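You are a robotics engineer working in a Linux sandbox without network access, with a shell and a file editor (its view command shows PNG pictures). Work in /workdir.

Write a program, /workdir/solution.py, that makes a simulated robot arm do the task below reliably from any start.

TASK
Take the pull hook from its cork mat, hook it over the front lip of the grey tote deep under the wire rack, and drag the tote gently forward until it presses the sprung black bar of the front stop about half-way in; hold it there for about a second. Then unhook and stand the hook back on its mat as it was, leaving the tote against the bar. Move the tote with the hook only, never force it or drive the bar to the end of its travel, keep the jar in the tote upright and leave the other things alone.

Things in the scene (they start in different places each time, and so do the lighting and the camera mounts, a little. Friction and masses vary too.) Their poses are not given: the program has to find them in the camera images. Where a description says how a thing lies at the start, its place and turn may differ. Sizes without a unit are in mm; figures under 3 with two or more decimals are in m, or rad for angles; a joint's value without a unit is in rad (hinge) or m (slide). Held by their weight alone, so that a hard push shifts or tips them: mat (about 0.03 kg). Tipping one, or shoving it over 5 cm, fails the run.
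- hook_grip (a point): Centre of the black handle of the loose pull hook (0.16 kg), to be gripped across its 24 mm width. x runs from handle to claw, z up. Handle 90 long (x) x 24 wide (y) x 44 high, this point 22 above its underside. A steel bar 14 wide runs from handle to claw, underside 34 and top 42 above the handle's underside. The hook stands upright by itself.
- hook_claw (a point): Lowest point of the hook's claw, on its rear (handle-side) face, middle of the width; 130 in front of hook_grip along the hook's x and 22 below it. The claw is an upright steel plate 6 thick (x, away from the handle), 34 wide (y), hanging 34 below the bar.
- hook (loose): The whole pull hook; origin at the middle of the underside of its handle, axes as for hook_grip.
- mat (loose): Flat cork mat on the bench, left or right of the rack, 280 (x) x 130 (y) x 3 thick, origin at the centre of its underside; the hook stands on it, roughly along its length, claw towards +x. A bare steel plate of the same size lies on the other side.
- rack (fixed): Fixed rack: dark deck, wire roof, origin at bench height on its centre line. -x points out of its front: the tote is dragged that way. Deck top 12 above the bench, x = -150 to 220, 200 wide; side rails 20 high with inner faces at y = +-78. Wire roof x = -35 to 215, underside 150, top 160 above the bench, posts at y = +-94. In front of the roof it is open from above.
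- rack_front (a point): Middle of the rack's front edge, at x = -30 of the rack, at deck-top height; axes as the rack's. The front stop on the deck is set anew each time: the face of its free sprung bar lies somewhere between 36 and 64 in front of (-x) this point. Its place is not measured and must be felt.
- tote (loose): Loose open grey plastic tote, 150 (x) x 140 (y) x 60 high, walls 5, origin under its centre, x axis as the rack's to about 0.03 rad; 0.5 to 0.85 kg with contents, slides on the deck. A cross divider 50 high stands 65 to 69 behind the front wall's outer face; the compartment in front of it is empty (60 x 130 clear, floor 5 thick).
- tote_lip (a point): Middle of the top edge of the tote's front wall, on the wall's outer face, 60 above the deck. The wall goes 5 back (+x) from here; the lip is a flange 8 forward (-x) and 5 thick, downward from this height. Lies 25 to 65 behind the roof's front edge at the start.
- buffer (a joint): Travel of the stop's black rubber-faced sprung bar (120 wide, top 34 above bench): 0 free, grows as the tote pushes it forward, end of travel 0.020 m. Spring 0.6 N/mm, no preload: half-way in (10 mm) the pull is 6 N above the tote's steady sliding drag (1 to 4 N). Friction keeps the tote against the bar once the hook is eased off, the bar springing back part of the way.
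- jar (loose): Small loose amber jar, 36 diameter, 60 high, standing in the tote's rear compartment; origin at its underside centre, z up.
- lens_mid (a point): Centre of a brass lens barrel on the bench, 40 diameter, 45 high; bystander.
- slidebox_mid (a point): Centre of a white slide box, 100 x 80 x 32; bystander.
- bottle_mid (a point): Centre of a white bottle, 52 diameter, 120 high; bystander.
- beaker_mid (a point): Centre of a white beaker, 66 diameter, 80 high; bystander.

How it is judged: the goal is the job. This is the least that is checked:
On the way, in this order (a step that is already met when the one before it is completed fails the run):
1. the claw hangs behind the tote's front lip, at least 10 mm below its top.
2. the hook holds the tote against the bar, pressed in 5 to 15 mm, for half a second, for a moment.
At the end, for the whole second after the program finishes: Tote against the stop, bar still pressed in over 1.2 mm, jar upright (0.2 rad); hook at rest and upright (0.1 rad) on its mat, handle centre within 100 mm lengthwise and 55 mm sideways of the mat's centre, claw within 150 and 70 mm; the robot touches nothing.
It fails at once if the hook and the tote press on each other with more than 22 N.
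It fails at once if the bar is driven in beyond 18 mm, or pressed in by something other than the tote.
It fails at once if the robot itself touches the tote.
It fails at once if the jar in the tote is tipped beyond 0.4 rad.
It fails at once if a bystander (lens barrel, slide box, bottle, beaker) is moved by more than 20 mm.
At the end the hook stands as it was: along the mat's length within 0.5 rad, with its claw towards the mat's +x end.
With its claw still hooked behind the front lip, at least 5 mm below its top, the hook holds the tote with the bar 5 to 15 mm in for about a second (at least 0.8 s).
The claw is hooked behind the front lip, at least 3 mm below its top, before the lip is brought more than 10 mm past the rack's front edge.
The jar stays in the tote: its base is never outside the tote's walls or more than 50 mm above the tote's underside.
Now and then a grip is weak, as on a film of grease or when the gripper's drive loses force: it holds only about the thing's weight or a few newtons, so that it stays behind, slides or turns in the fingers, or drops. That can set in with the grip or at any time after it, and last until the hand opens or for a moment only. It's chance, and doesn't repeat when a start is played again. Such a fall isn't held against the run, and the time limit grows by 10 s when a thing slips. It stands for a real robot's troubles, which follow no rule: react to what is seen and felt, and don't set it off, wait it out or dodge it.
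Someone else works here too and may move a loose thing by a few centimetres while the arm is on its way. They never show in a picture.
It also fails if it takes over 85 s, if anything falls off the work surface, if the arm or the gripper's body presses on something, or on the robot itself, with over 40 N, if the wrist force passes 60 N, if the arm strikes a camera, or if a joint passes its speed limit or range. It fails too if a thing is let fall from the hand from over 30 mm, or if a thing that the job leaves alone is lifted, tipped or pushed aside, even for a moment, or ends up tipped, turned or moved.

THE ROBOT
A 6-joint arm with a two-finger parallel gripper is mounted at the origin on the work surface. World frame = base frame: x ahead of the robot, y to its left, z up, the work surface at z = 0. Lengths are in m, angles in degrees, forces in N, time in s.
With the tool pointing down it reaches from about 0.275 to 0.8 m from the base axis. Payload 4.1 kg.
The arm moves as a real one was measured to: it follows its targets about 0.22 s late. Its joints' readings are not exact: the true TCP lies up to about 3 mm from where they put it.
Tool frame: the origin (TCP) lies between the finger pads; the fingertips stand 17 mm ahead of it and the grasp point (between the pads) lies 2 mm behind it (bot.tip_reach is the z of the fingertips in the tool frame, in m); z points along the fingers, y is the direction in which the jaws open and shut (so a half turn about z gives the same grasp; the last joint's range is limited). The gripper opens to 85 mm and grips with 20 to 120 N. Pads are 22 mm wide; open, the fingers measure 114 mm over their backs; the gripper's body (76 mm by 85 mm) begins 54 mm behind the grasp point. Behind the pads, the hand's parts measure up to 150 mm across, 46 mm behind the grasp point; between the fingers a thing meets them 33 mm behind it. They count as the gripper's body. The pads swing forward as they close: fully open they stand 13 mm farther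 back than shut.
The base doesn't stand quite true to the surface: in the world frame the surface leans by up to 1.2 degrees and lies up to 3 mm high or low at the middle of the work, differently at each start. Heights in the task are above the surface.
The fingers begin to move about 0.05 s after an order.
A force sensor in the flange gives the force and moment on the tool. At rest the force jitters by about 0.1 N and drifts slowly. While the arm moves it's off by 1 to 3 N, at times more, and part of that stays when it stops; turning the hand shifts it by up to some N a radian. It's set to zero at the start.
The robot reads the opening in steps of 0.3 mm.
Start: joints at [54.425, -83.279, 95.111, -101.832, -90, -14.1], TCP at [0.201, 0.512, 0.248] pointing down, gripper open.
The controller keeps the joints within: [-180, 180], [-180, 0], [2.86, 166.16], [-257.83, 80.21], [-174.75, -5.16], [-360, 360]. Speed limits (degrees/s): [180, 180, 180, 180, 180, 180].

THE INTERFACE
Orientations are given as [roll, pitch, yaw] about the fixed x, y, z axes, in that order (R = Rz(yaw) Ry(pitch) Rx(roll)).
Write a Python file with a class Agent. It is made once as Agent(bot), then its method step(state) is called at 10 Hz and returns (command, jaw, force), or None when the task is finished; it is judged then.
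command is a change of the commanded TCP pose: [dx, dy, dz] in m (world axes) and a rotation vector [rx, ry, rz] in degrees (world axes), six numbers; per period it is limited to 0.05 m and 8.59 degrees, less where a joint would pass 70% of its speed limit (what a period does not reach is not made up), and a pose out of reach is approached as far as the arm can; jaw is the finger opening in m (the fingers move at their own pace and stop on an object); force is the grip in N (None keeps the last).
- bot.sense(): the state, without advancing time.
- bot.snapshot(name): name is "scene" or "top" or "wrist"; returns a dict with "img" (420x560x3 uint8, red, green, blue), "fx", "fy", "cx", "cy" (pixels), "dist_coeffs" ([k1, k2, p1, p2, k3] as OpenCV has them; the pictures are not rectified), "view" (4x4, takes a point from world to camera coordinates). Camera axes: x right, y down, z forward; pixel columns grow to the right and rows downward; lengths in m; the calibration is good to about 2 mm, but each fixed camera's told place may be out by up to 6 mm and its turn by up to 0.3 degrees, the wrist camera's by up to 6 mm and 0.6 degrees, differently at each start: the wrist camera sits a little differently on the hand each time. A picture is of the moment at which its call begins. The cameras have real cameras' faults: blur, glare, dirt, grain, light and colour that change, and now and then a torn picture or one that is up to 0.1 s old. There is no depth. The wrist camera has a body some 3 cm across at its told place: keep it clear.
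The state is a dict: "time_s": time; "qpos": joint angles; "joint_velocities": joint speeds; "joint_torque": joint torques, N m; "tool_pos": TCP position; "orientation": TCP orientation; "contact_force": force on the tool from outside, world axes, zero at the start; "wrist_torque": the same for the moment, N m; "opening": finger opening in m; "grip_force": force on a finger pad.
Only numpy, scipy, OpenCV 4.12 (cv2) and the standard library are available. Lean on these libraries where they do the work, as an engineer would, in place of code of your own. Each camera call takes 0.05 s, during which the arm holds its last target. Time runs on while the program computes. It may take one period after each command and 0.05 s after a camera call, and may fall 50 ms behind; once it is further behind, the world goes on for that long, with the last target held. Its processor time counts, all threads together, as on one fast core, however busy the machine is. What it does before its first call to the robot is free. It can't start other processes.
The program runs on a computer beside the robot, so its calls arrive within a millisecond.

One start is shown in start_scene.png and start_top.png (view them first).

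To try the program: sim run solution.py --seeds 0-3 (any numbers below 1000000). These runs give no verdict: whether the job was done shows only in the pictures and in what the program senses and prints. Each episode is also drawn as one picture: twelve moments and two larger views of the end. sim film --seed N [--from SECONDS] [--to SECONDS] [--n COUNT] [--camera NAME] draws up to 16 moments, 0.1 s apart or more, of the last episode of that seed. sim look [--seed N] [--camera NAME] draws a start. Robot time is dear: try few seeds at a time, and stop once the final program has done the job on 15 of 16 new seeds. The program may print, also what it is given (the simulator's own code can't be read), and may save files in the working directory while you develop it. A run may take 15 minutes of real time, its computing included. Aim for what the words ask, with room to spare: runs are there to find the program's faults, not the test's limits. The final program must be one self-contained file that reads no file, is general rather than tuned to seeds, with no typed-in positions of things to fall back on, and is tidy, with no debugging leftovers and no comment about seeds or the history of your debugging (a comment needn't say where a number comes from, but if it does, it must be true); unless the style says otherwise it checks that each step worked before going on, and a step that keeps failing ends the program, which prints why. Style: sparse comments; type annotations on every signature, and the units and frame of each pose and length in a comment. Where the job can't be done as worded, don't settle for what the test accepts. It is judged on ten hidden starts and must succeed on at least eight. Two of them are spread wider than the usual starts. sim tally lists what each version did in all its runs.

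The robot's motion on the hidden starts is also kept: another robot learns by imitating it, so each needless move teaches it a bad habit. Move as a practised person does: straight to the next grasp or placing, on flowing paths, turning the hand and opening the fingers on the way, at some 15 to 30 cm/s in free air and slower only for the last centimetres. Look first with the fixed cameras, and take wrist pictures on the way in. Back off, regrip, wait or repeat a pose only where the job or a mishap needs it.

View /workdir/start_scene.png

View /workdir/start_top.png

```bash
cd /workdir; ls -la; sim --help; sim run --help; sim look --help; sim film --help; python3 -c "import cv2,scipy,numpy;print(cv2.__version__,scipy.__version__,numpy.__version__)"; nproc
```

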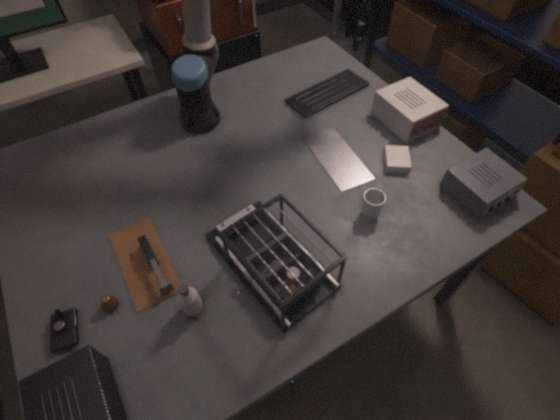

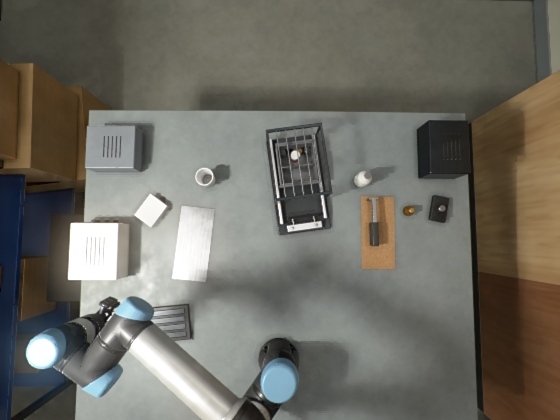

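```text
total 564
drwxr-xr-x  3 agent agent   4096 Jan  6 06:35 .
drwxr-xr-x 23 root  root    4096 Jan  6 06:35 ..
drwxr-xr-x  2 agent agent   4096 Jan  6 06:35 pics
-rw-r--r--  1 agent agent 325784 Jan  1  1970 start_scene.png
-rw-r--r--  1 agent agent 234213 Jan  1  1970 start_top.png
usage: sim [-h] {run,look,film,tally} ...

positional arguments:
  {run,look,film,tally}

options:
  -h, --help            show this help message and exit
usage: sim run [-h] [--seeds SEEDS] [--film] program

positional arguments:
  program

options:
  -h, --help     show this help message and exit
  --seeds SEEDS
  --film
usage: sim look [-h] [--seed SEED] [--camera CAMERA]

options:
  -h, --help       show this help message and exit
  --seed SEED
  --camera CAMERA
usage: sim film [-h] [--seed SEED] [--from START] [--to STOP] [--n N]
                [--camera CAMERA]

options:
  -h, --help       show this help message and exit
  --seed SEED
  --from START
  --to STOP
  --n N
  --camera CAMERA
4.12.0 1.16.1 2.3.5
4
```

```bash
cd /workdir; for s in 0 1 2 3; do sim look --seed $s; done; sim look --seed 0 --camera wrist; ls pics; sim tally
```

```text
picture: /workdir/pics/look_1.png
picture: /workdir/pics/look_2.png
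picture: /workdir/pics/look_3.png
picture: /workdir/pics/look_4.png
picture: /workdir/pics/look_5.png
look_1.png
look_2.png
look_3.png
look_4.png
look_5.png
no runs yet
```

View /workdir/pics/look_1.png

View /workdir/pics/look_2.png

View /workdir/pics/look_5.png

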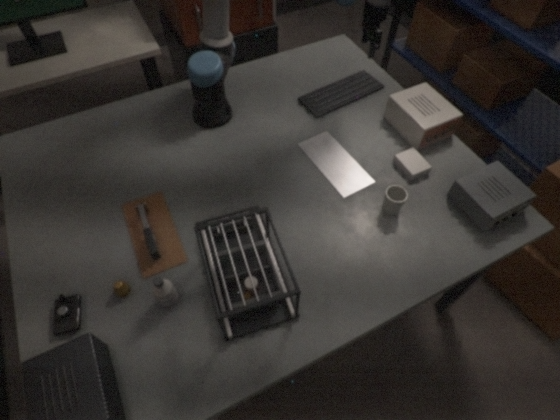

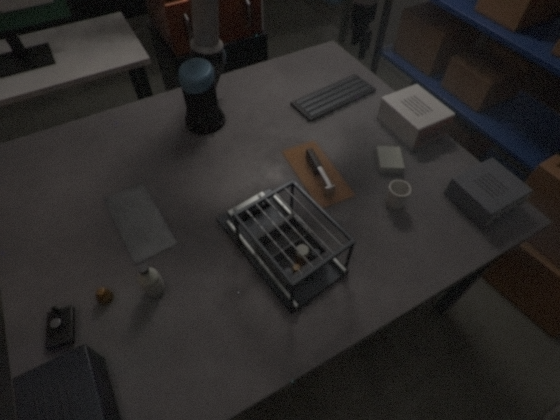

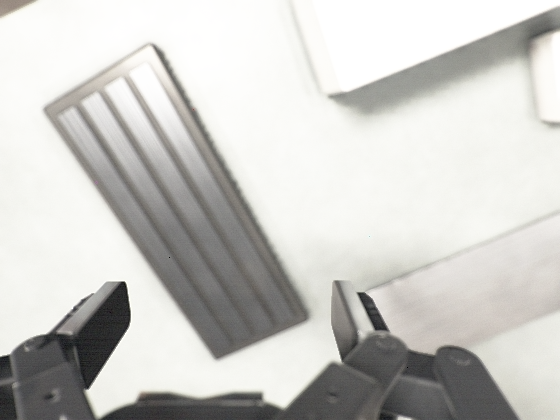

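```bash
cd /workdir; mkdir -p data; cat > probe.py <<'E'
import pickle,glob,numpy as np
class Agent:
    def __init__(s,bot): s.bot=bot
    def step(s,st):
        d={'st':st,'tip':s.bot.tip_reach}
        for n in ['top','scene','wrist']:
            d[n]=[s.bot.snapshot(n) for _ in range(2 if n!='wrist' else 1)]
        k=len(glob.glob('/workdir/data/p_*.pkl'))
        import os,time
        fn='/workdir/data/p_%03d.pkl'%k
        pickle.dump(d,open(fn,'wb'))
        print(fn)
        return None
E
sim run probe.py --seeds 0-1; ls data pics
```

```text
seed 0: ran (1.55 s)
  peaks (forces smoothed over 0.04 s; joint_speed as a share of its limit): {'wrist_N': 0.02, 'joint_speed': 0.0}
  printed:
    /workdir/data/p_001.pkl
seed 1: ran (1.55 s)
  peaks (forces smoothed over 0.04 s; joint_speed as a share of its limit): {'wrist_N': 0.03, 'joint_speed': 0.0}
  printed:
    /workdir/data/p_000.pkl
2 run
data:
p_000.pkl
p_001.pkl

pics:
look_1.png
look_2.png
look_3.png
look_4.png
look_5.png
```

```bash
cd /workdir; cat > show.py <<'E'
import pickle,sys,numpy as np,cv2
np.set_printoptions(precision=4,suppress=True)
for f in sys.argv[1:]:
    d=pickle.load(open(f,'rb'))
    print(d['st'],d['tip'])
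    for n in ['top','scene','wrist']:
        s=d[n][0]
        print(n,{k:v for k,v in s.items() if k!='img'}); print(np.linalg.inv(s['view']))
E
python3 show.py data/p_001.pkl; sim run probe.py --seeds 2-13 | grep -A0 -E "seed|pkl" | paste - -
```

```text
{'time_s': 0.0, 'qpos': array([  54.425 ,  -83.2794,   95.1115, -101.8316,  -90.0002,  -14.1009]), 'joint_velocities': array([ 0.0613, -0.0101, -0.1211, -0.029 , -0.088 , -0.0264]), 'joint_torque': array([ -0.0468, -28.3132, -22.6112,  -2.5183,  -0.0145,   0.0057]), 'tool_pos': array([0.2013, 0.5118, 0.2483]), 'orientation': array([179.9999,   0.0005,  68.526 ]), 'contact_force': array([0., 0., 0.]), 'wrist_torque': array([-0.    , -0.0006,  0.0004]), 'grip_force': 0.0, 'opening': 0.085428} 0.017
top {'fx': 341.29375, 'fy': 340.95250000000004, 'cx': 281.18875, 'cy': 210.34875, 'dist_coeffs': array([-0.0533,  0.0613,  0.0001,  0.0002, -0.0203]), 'view': array([[-0.0074, -0.9999, -0.0092, -0.0003],
       [-0.997 ,  0.008 , -0.0766,  0.5624],
       [ 0.0767,  0.0086, -0.997 ,  1.246 ],
       [ 0.    ,  0.    ,  0.    ,  1.    ]])}
[[-0.0074 -0.997   0.0767  0.4652]
 [-0.9999  0.008   0.0086 -0.0156]
 [-0.0092 -0.0766 -0.997   1.2854]
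 [ 0.      0.      0.      1.    ]]
scene {'fx': 376.075, 'fy': 375.90000000000003, 'cx': 280.375, 'cy': 209.85, 'dist_coeffs': array([-0.028 ,  0.0185,  0.    ,  0.    ,  0.    ]), 'view': array([[ 0.457 ,  0.8894,  0.0128, -0.2587],
       [ 0.7286, -0.3661, -0.5789, -0.3531],
       [-0.5102,  0.2739, -0.8153,  1.4336],
       [ 0.    ,  0.    ,  0.    ,  1.    ]])}
[[ 0.457   0.7286 -0.5102  1.1069]
 [ 0.8894 -0.3661  0.2739 -0.2918]
 [ 0.0128 -0.5789 -0.8153  0.9677]
 [ 0.      0.      0.      1.    ]]
wrist {'fx': 343.84, 'fy': 342.88625, 'cx': 272.96375, 'cy': 211.69625, 'dist_coeffs': array([-0.0515,  0.0546, -0.0006,  0.0004, -0.0178]), 'view': array([[ 0.9304, -0.3665,  0.0001, -0.0196],
       [-0.3508, -0.8904,  0.2901,  0.4891],
       [-0.1063, -0.2699, -0.957 ,  0.5397],
       [ 0.    ,  0.    ,  0.    ,  1.    ]])}
[[ 0.9304 -0.3508 -0.1063  0.2471]
 [-0.3665 -0.8904 -0.2699  0.574 ]
 [ 0.0001  0.2901 -0.957   0.3746]
 [ 0.      0.      0.      1.    ]]
seed 2: ran (1.55 s)	--
    /workdir/data/p_003.pkl	seed 3: ran (1.55 s)
--	    /workdir/data/p_002.pkl
seed 4: ran (1.55 s)	--
    /workdir/data/p_004.pkl	seed 5: ran (1.55 s)
--	    /workdir/data/p_005.pkl
seed 6: ran (1.55 s)	--
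    /workdir/data/p_007.pkl	seed 7: ran (1.55 s)
--	    /workdir/data/p_006.pkl
seed 8: ran (1.55 s)	--
    /workdir/data/p_009.pkl	seed 9: ran (1.55 s)
--	    /workdir/data/p_008.pkl
seed 10: ran (1.55 s)	--
    /workdir/data/p_011.pkl	seed 11: ran (1.55 s)
--	    /workdir/data/p_010.pkl
seed 12: ran (1.55 s)	--
    /workdir/data/p_012.pkl	seed 13: ran (1.55 s)
--	    /workdir/data/p_013.pkl
```

```bash
cd /workdir; cat > util.py <<'E'
import pickle,sys,numpy as np,cv2
np.set_printoptions(precision=4,suppress=True,linewidth=150)
def proj(s,P):
    P=np.asarray(P,float).reshape(-1,3)
    V=s['view'];c=P@V[:3,:3].T+V[:3,3]
    x=c[:,0]/c[:,2];y=c[:,1]/c[:,2];k1,k2,p1,p2,k3=s['dist_coeffs']
    r=x*x+y*y;f=1+r*(k1+r*(k2+r*k3))
    return np.c_[s['fx']*(x*f+2*p1*x*y+p2*(r+2*x*x))+s['cx'],s['fy']*(y*f+p1*(r+2*y*y)+2*p2*x*y)+s['cy']]
def ortho(s,z=0,x=(0.25,0.95),y=(-0.55,0.55),res=0.002,img=None):
    xs=np.arange(x[1],x[0],-res);ys=np.arange(y[1],y[0],-res)
    Y,X=np.meshgrid(ys,xs);uv=proj(s,np.c_[X.ravel(),Y.ravel(),np.full(X.size,z)]).astype('f4')
    return cv2.remap(s['img'] if img is None else img,uv[:,0].reshape(X.shape),uv[:,1].reshape(X.shape),cv2.INTER_CUBIC)
def save(n,im): cv2.imwrite(n,im[...,::-1])
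E
python3 - <<'E'
from util import *
ims=[]
for i in range(14):
    d=pickle.load(open('data/p_%03d.pkl'%i,'rb'))
    o=ortho(d['top'][0]);cv2.putText(o,str(i),(5,20),0,.7,(255,0,0),2);ims.append(o)
ims.append(ims[0]*0)
save('pics/a.png',np.vstack([np.hstack(ims[i:i+3]) for i in range(0,15,3)]))
E
```

View /workdir/pics/a.png

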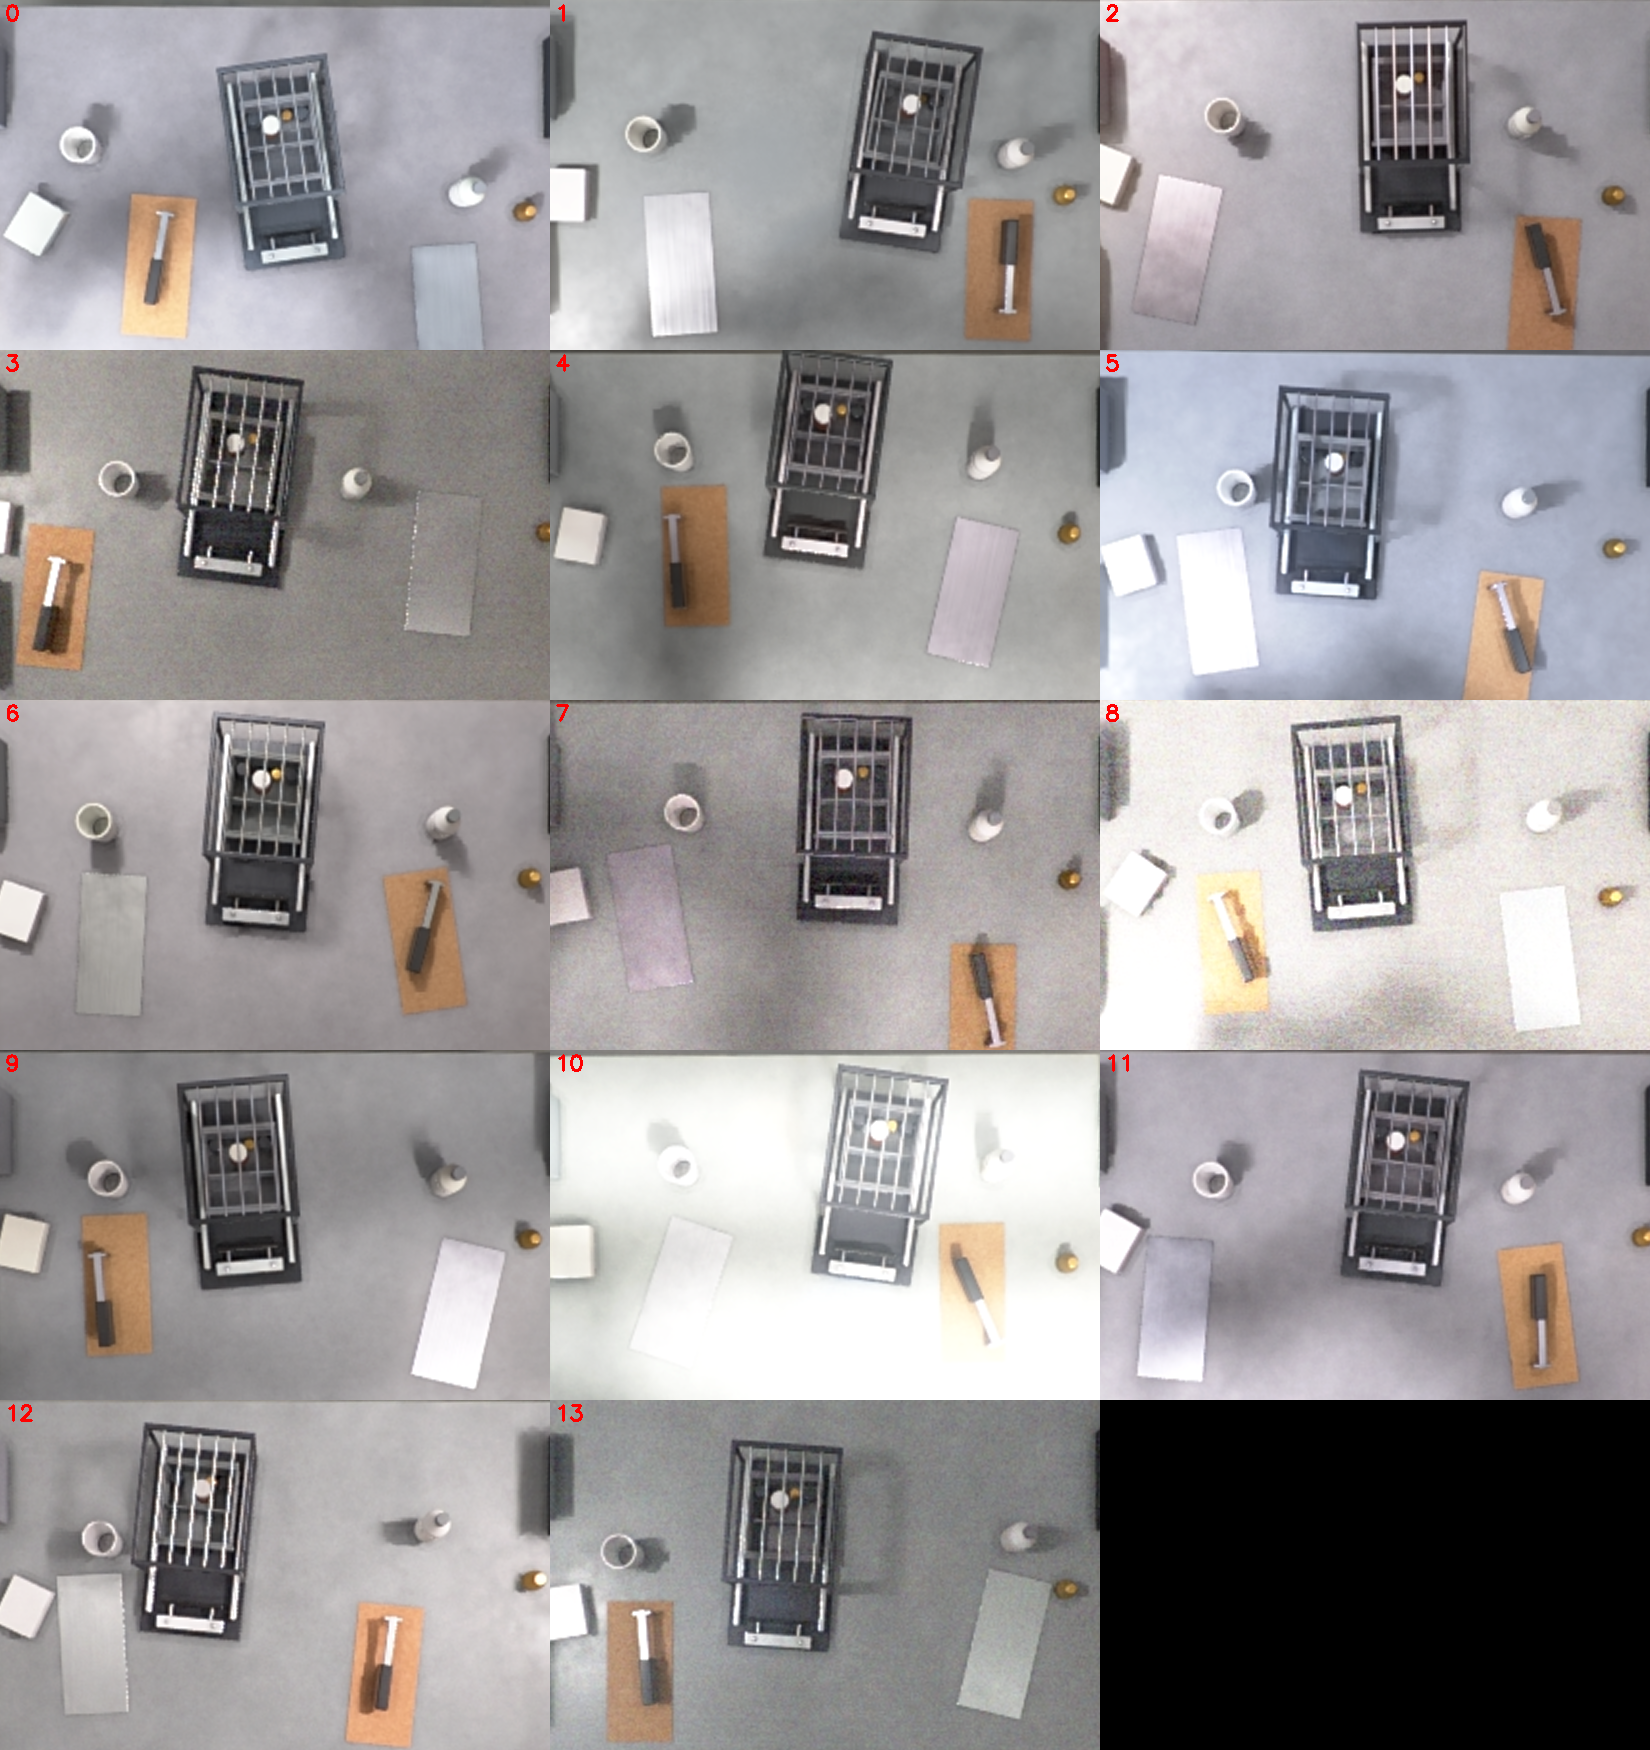

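```bash
cd /workdir; python3 - <<'E'
from util import *
from scipy.spatial.transform import Rotation as R
ims=[];w=[]
for i in range(14):
    d=pickle.load(open('data/p_%03d.pkl'%i,'rb'))
    st=d['st'];T=np.eye(4);T[:3,:3]=R.from_euler('xyz',st['orientation'],degrees=True).as_matrix();T[:3,3]=st['tool_pos']
    C=np.linalg.inv(T)@np.linalg.inv(d['wrist'][0]['view'])
    print(i,C[:3,3],R.from_matrix(C[:3,:3]).as_euler('xyz',degrees=True),d['wrist'][0]['fx'],d['wrist'][0]['cx'],np.linalg.inv(d['top'][0]['view'])[:3,3],np.linalg.inv(d['scene'][0]['view'])[:3,3],st['tool_pos'])
    if i<12:w.append(d['wrist'][0]['img'][200:])
    if i in(1,6,11):
        ims.append(np.hstack([cv2.resize(d['top'][0]['img'][100:260,220:420],None,fx=4,fy=4,interpolation=cv2.INTER_CUBIC),cv2.resize((255*(d['scene'][0]['img'][180:340,130:330]/255)**.6).astype('u1'),None,fx=4,fy=4,interpolation=cv2.INTER_CUBIC)]))
save('pics/a.png',np.vstack(ims));save('pics/b.png',np.vstack([np.hstack(w[i:i+3]) for i in range(0,12,3)]))
E
```

View /workdir/pics/a.png

View /workdir/pics/b.png

```text
0 [ 0.0746  0.0198 -0.1263] [-16.8646   0.0046  90.027 ] 343.84 272.96375 [0.468  0.0104 1.306 ] [ 1.1251 -0.3037  0.9225] [0.2013 0.5118 0.2483]
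1 [ 0.0746  0.0198 -0.1263] [-16.8632   0.0049  90.0277] 343.84 272.96375 [ 0.4652 -0.0156  1.2854] [ 1.1069 -0.2918  0.9677] [0.2013 0.5118 0.2483]
2 [ 0.0746  0.0198 -0.1263] [-16.8641   0.0054  90.0277] 343.84 272.96375 [0.4457 0.0019 1.3059] [ 1.1061 -0.2958  0.9627] [0.2013 0.5118 0.2483]
3 [ 0.0746  0.0198 -0.1263] [-16.8632   0.0049  90.0277] 343.84 272.96375 [0.453  0.0073 1.3106] [ 1.1219 -0.2867  0.9508] [0.2013 0.5118 0.2483]
4 [ 0.0746  0.0198 -0.1263] [-16.8632   0.0049  90.0277] 343.84 272.96375 [0.4643 0.0013 1.3097] [ 1.133  -0.2619  0.9528] [0.2013 0.5118 0.2483]
5 [ 0.0746  0.0198 -0.1263] [-16.8646   0.0046  90.0284] 343.84 272.96375 [ 0.4586 -0.002   1.2935] [ 1.1134 -0.3103  0.9495] [0.2013 0.5118 0.2483]
6 [ 0.0746  0.0198 -0.1263] [-16.8646   0.0046  90.0277] 343.84 272.96375 [ 0.4334 -0.0208  1.2874] [ 1.0902 -0.3116  0.932 ] [0.2013 0.5118 0.2483]
7 [ 0.0746  0.0198 -0.1263] [-16.8637   0.0041  90.027 ] 343.84 272.96375 [ 0.5035 -0.0103  1.2998] [ 1.1222 -0.2919  0.9548] [0.2013 0.5118 0.2483]
8 [ 0.0747  0.0198 -0.1263] [-16.8624   0.0044  90.0277] 343.84 272.96375 [0.4752 0.0179 1.3089] [ 1.1267 -0.2673  0.9348] [0.2013 0.5118 0.2483]
9 [ 0.0746  0.0198 -0.1263] [-16.8641   0.0054  90.027 ] 343.84 272.96375 [0.4867 0.0196 1.3011] [ 1.145  -0.2809  0.9258] [0.2013 0.5118 0.2483]
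10 [ 0.0746  0.0198 -0.1263] [-16.8652   0.0044  90.0277] 343.84 272.96375 [0.444  0.0098 1.311 ] [ 1.0939 -0.2583  0.9568] [0.2013 0.5118 0.2483]
11 [ 0.0746  0.0198 -0.1263] [-16.8632   0.0049  90.0277] 343.84 272.96375 [ 0.502  -0.0085  1.3153] [ 1.123  -0.2832  0.9445] [0.2013 0.5118 0.2483]
12 [ 0.0746  0.0198 -0.1263] [-16.8646   0.0046  90.0277] 343.84 272.96375 [0.4487 0.0302 1.2961] [ 1.0997 -0.2661  0.976 ] [0.2013 0.5118 0.2483]
13 [ 0.0746  0.0198 -0.1263] [-16.8632   0.0049  90.0284] 343.84 272.96375 [ 0.4975 -0.0011  1.311 ] [ 1.1427 -0.2866  0.9487] [0.2013 0.5118 0.2483]
```

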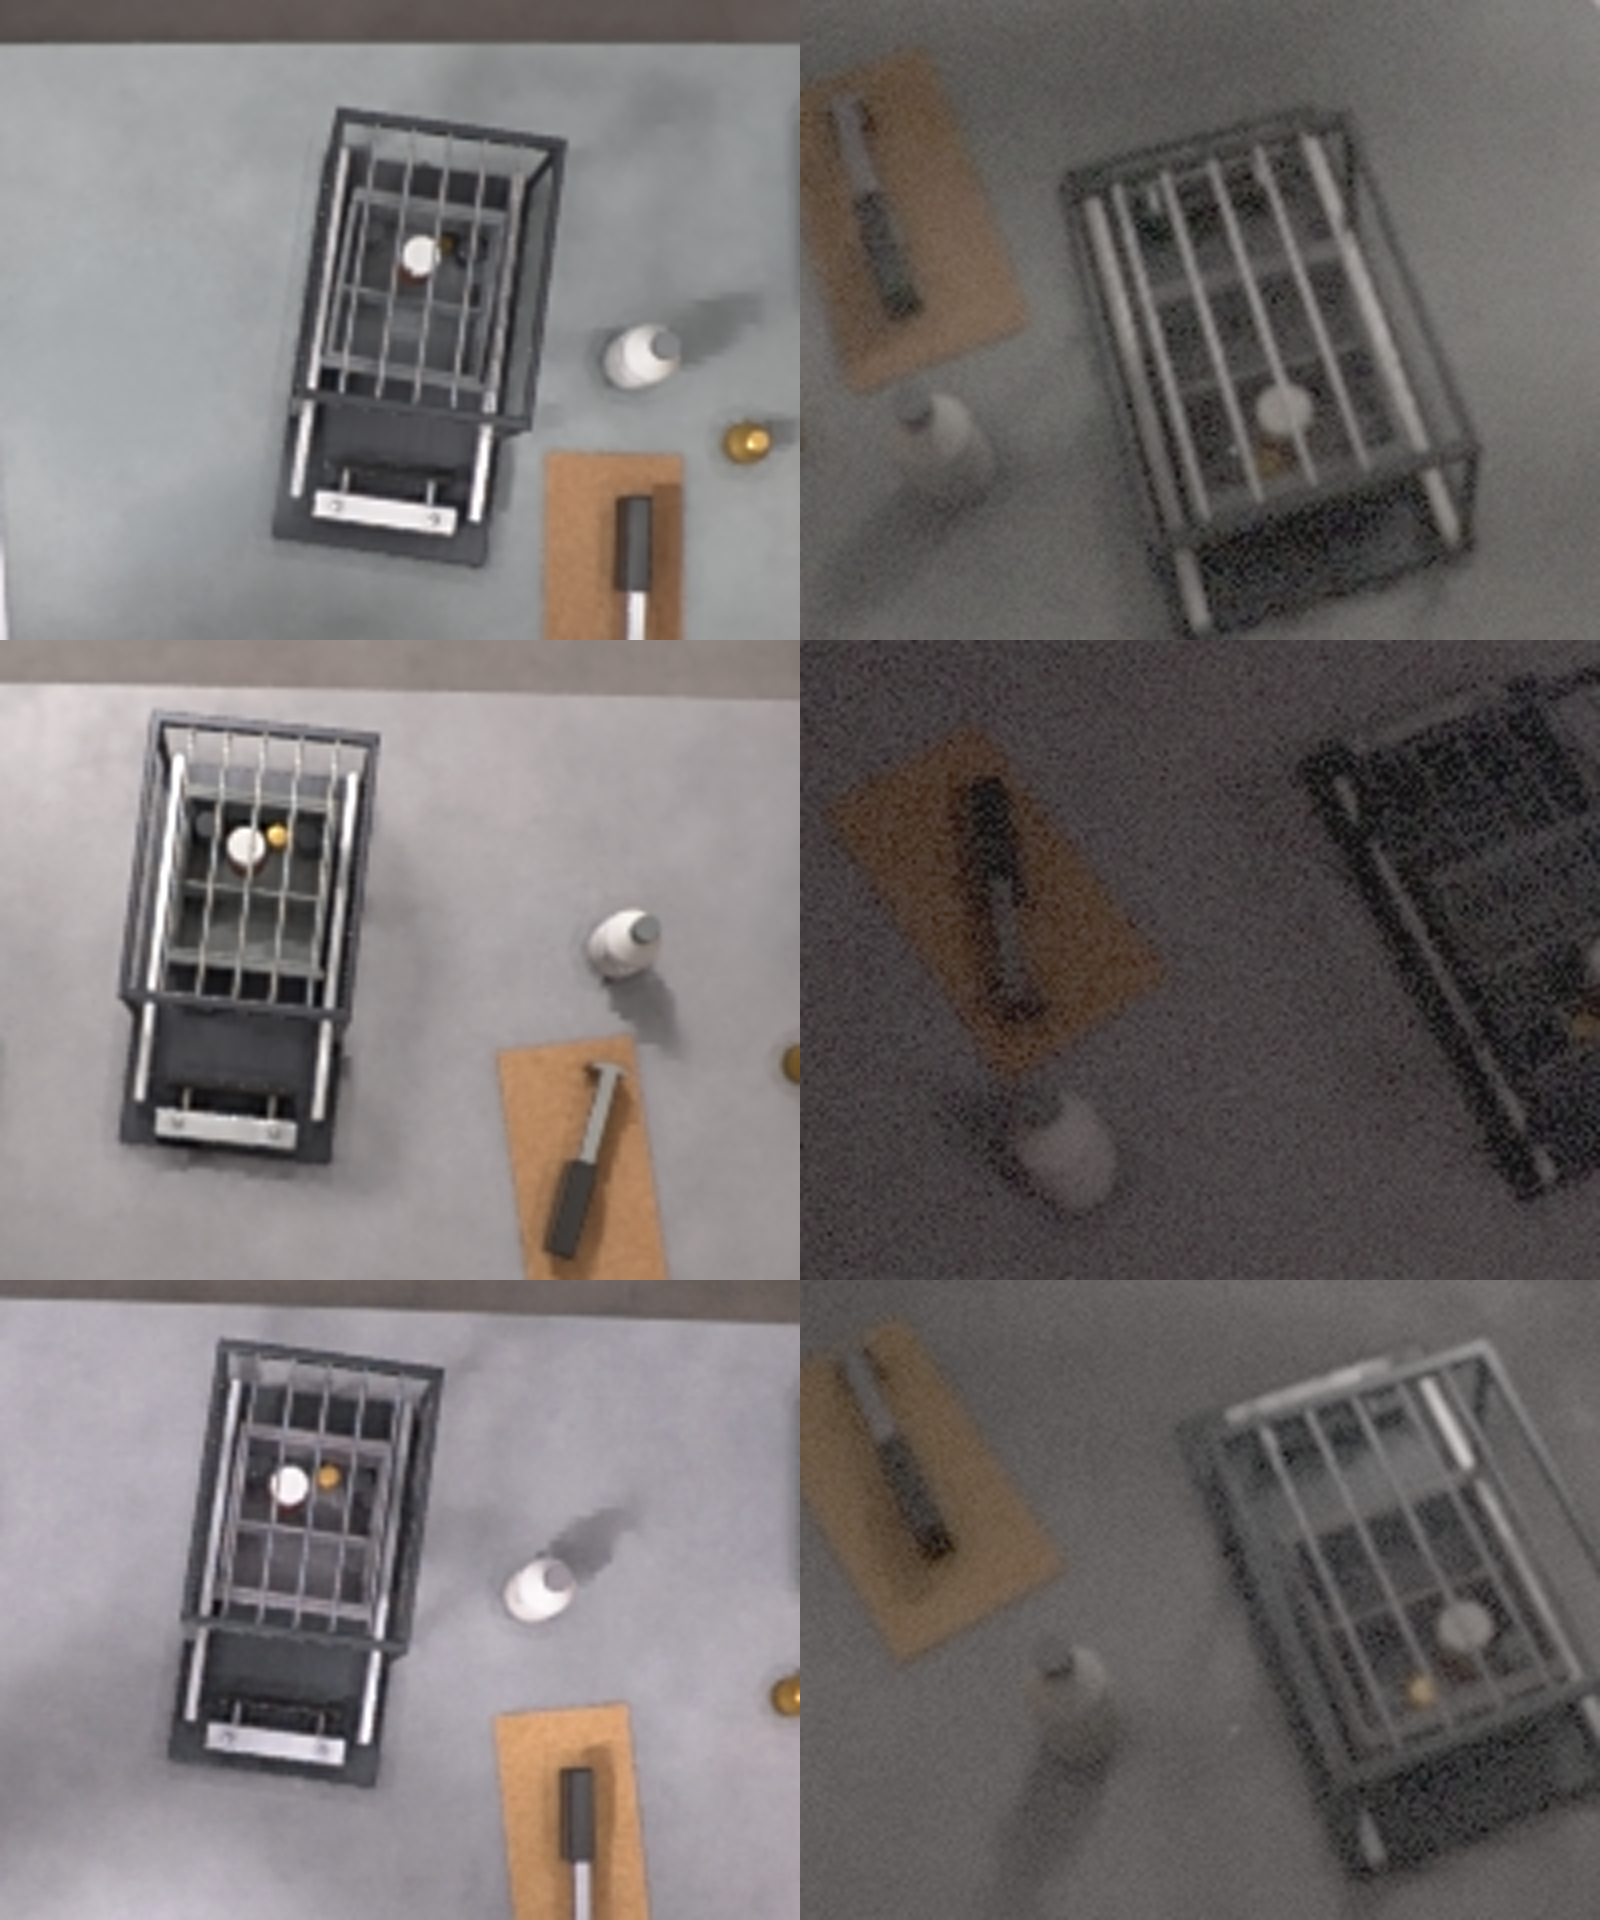

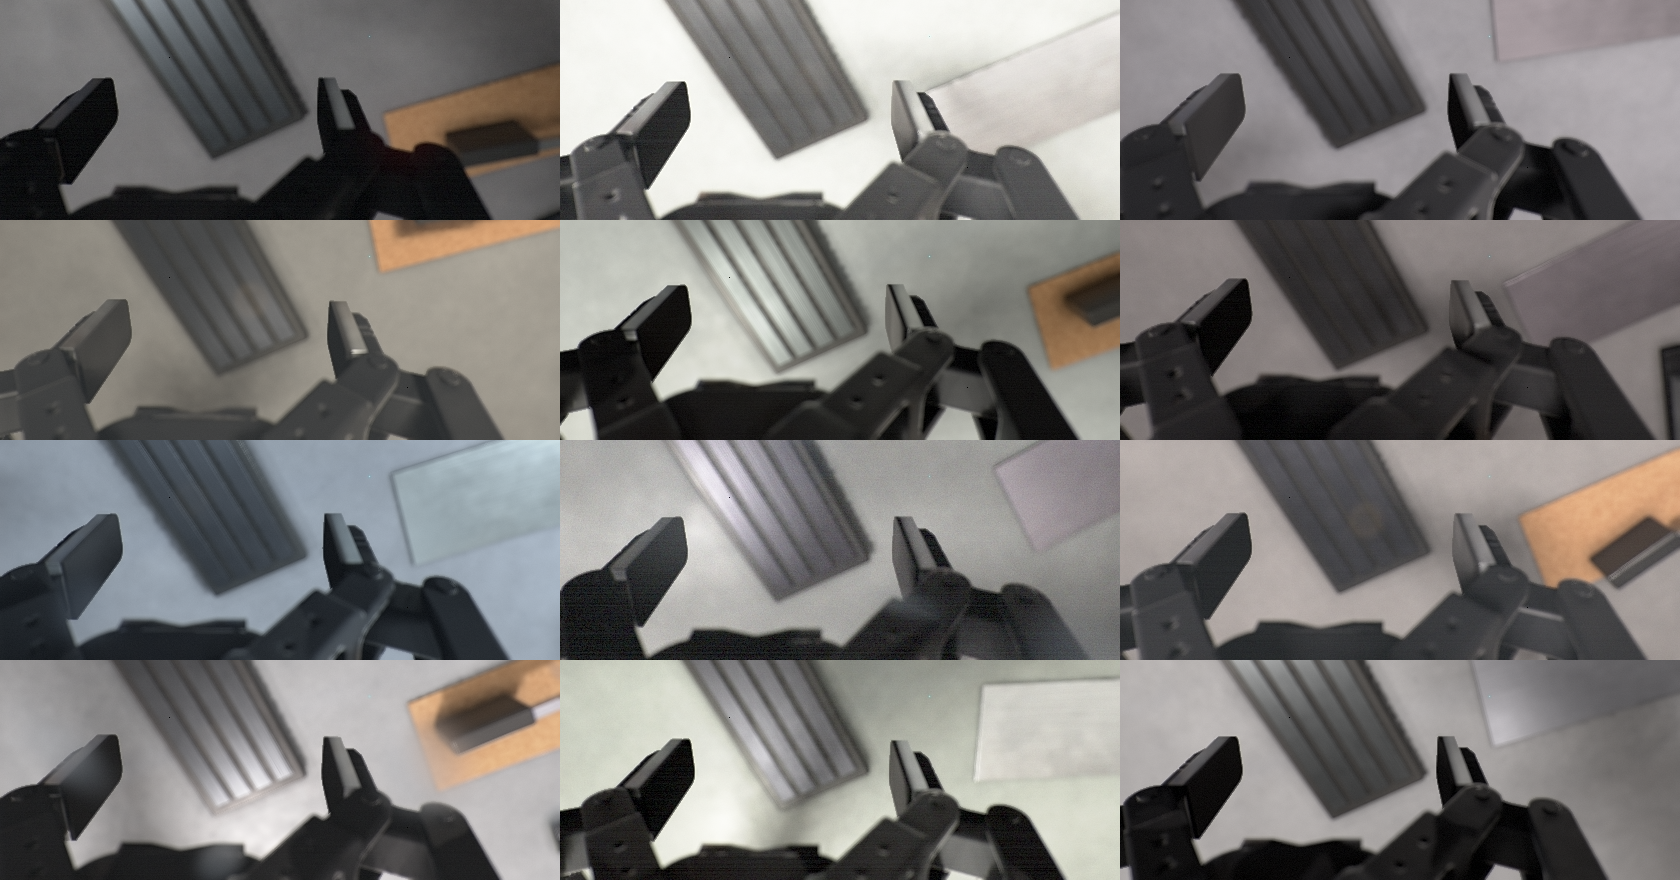

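```bash
cd /workdir; cat > kin.py <<'E'
import numpy as np
from scipy.spatial.transform import Rotation as R
from scipy.optimize import least_squares
np.set_printoptions(precision=3,suppress=True,linewidth=150)
d=[.1625,0,0,.1333,.0997,.0996];a=[0,-.425,-.3922,0,0,0];al=[np.pi/2,0,0,np.pi/2,-np.pi/2,0]
def fk(q,all=False):
    T=np.diag([-1.,-1,1,1]);L=[]
    for i in range(6):
        c,s=np.cos(q[i]),np.sin(q[i]);ca,sa=np.cos(al[i]),np.sin(al[i])
        T=T@np.array([[c,-s*ca,s*sa,a[i]*c],[s,c*ca,-c*sa,a[i]*s],[0,sa,ca,d[i]],[0,0,0,1]]);L.append(T[:3,3])
    return L if all else T
q0=np.radians([54.425,-83.279,95.111,-101.832,-90,-14.1])
T0=np.eye(4);T0[:3,:3]=R.from_euler('xyz',[180,0,68.526],degrees=True).as_matrix();T0[:3,3]=[.2013,.5118,.2483]
X=np.linalg.inv(fk(q0))@T0
def ik(p,yaw,tilt):
    Rt=R.from_euler('xyz',[180,-tilt,yaw],degrees=True).as_matrix()
    def f(q):
        T=fk(q)@X;return np.r_[T[:3,3]-p,.2*R.from_matrix(T[:3,:3]@Rt.T).as_rotvec()]
    q=q0.copy();q[0]=np.arctan2(p[1],p[0])-.3;q[5]=q0[5]+q[0]-q0[0]-np.radians(yaw-68.5)
    r=least_squares(f,q);return r.x,r.cost
if __name__=='__main__':
    print(X)
    for t in(0,15,20,30):
        for p,y in [((.275,0,.02),0),((.30,0,.08),0),((.33,0,.08),0),((.3,.22,.03),20),((.3,-.22,.03),-20),((.55,.45,.03),180),((.55,-.45,.15),-180)]:
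            q,c=ik(np.array(p),y,t);L=fk(q,True);print(t,p,y,np.degrees(q).round(),round(c,6),L[2],L[4])
E
python3 kin.py
```

```text
[[-0.     1.     0.    -0.001]
 [-1.    -0.    -0.    -0.   ]
 [-0.    -0.     1.     0.156]
 [ 0.     0.     0.     1.   ]]
0 (0.275, 0, 0.02) 0 [ -29. -106.  155. -139.  -90.  -29.] 0.0 [ 0.123 -0.068  0.276] [ 0.275 -0.001  0.276]
0 (0.3, 0, 0.08) 0 [ -27. -111.  146. -125.  -90.  -27.] 0.0 [ 0.151 -0.075  0.336] [ 0.3   -0.001  0.336]
0 (0.33, 0, 0.08) 0 [ -24. -105.  142. -127.  -90.  -24.] 0.0 [ 0.185 -0.082  0.336] [ 0.33  -0.001  0.336]
0 (0.3, 0.22, 0.03) 20 [  15.  -90.  141. -140.  -90.   -5.] 0.0 [0.239 0.065 0.286] [0.3   0.219 0.286]
0 (0.3, -0.22, 0.03) -20 [ -57.  -90.  141. -140.  -90.  -37.] 0.0 [ 0.134 -0.208  0.286] [ 0.3   -0.221  0.286]
0 (0.55, 0.45, 0.03) 180 [  29.  -51.   83. -122.  -90. -151.] 0.0 [0.526 0.286 0.286] [0.55  0.451 0.286]
0 (0.55, -0.45, 0.15) -180 [ -50.  -58.   76. -107.  -90.  130.] 0.0 [ 0.384 -0.458  0.406] [ 0.55  -0.449  0.406]
15 (0.275, 0, 0.02) 0 [ -40. -118.  166. -149.  -80.  -39.] 0.0 [ 0.048 -0.04   0.247] [ 0.209 -0.001  0.267]
15 (0.3, 0, 0.08) 0 [ -35. -124.  156. -135.  -81.  -34.] 0.0 [ 0.077 -0.054  0.306] [ 0.234 -0.001  0.327]
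15 (0.33, 0, 0.08) 0 [ -31. -115.  153. -142.  -82.  -30.] 0.0 [ 0.112 -0.066  0.305] [ 0.264 -0.001  0.327]
15 (0.3, 0.22, 0.03) 20 [  14.  -93.  152. -164.  -88.   -6.] 0.0 [0.177 0.044 0.251] [0.238 0.197 0.277]
15 (0.3, -0.22, 0.03) -20 [ -65.  -95.  151. -157.  -79.  -44.] 0.0 [ 0.075 -0.164  0.259] [ 0.237 -0.198  0.277]
15 (0.55, 0.45, 0.03) 180 [  26.  -45.   70. -101.  -83. -155.] 0.0 [0.588 0.288 0.3  ] [0.616 0.451 0.277]
15 (0.55, -0.45, 0.15) -180 [ -46.  -51.   62.  -91. -101.  135.] 0.0 [ 0.452 -0.471  0.415] [ 0.616 -0.449  0.397]
20 (0.275, 0, 0.02) 0 [ -46.   -3.  190. -291.  -76.  -44.] 0.0 [ 0.024 -0.025  0.236] [ 0.187 -0.001  0.26 ]
20 (0.3, 0, 0.08) 0 [ -39. -129.  160. -136.  -78.  -37.] 0.0 [ 0.054 -0.044  0.293] [ 0.212 -0.001  0.32 ]
20 (0.33, 0, 0.08) 0 [ -34. -118.  157. -146.  -79.  -32.] 0.0 [ 0.089 -0.059  0.291] [ 0.242 -0.001  0.32 ]
20 (0.3, 0.22, 0.03) 20 [  13.  -92.  155. -173.  -88.   -6.] 0.0 [0.158 0.038 0.236] [0.218 0.189 0.27 ]
20 (0.3, -0.22, 0.03) -20 [ -69.  -95.  155. -163.  -75.  -47.] 0.0 [ 0.058 -0.149  0.247] [ 0.217 -0.191  0.27 ]
20 (0.55, 0.45, 0.03) 180 [  25.  -43.   65.  -94.  -82. -156.] 0.0 [0.609 0.29  0.301] [0.638 0.451 0.27 ]
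20 (0.55, -0.45, 0.15) -180 [ -45.  -48.   57.  -85. -104.  137.] 0.0 [ 0.475 -0.475  0.415] [ 0.638 -0.449  0.39 ]
30 (0.275, 0, 0.02) 0 [ -65.  -66.  188. -225.  -63.  -62.] 0.0 [-0.015  0.032  0.218] [ 0.147 -0.001  0.241]
30 (0.3, 0, 0.08) 0 [ -51. -147.  166. -129.  -67.  -47.] 0.0 [ 0.009 -0.011  0.267] [ 0.172 -0.001  0.301]
30 (0.33, 0, 0.08) 0 [ -42. -125.  164. -153.  -71.  -37.] 0.0 [ 0.045 -0.04   0.262] [ 0.202 -0.001  0.301]
30 (0.3, 0.22, 0.03) 20 [  12.  -84.  162. -198.  -86.   -7.] 0.0 [0.124 0.027 0.202] [0.18  0.176 0.251]
30 (0.3, -0.22, 0.03) -20 [ -77.  -93.  162. -176.  -65.  -53.] 0.0 [ 0.028 -0.115  0.221] [ 0.179 -0.177  0.251]
30 (0.55, 0.45, 0.03) 180 [  24.  -37.   54.  -80.  -78. -159.] 0.0 [0.652 0.293 0.298] [0.678 0.451 0.251]
30 (0.55, -0.45, 0.15) -180 [ -43.  -41.   46.  -72. -110.  141.] 0.0 [ 0.52  -0.484  0.41 ] [ 0.678 -0.449  0.371]
```

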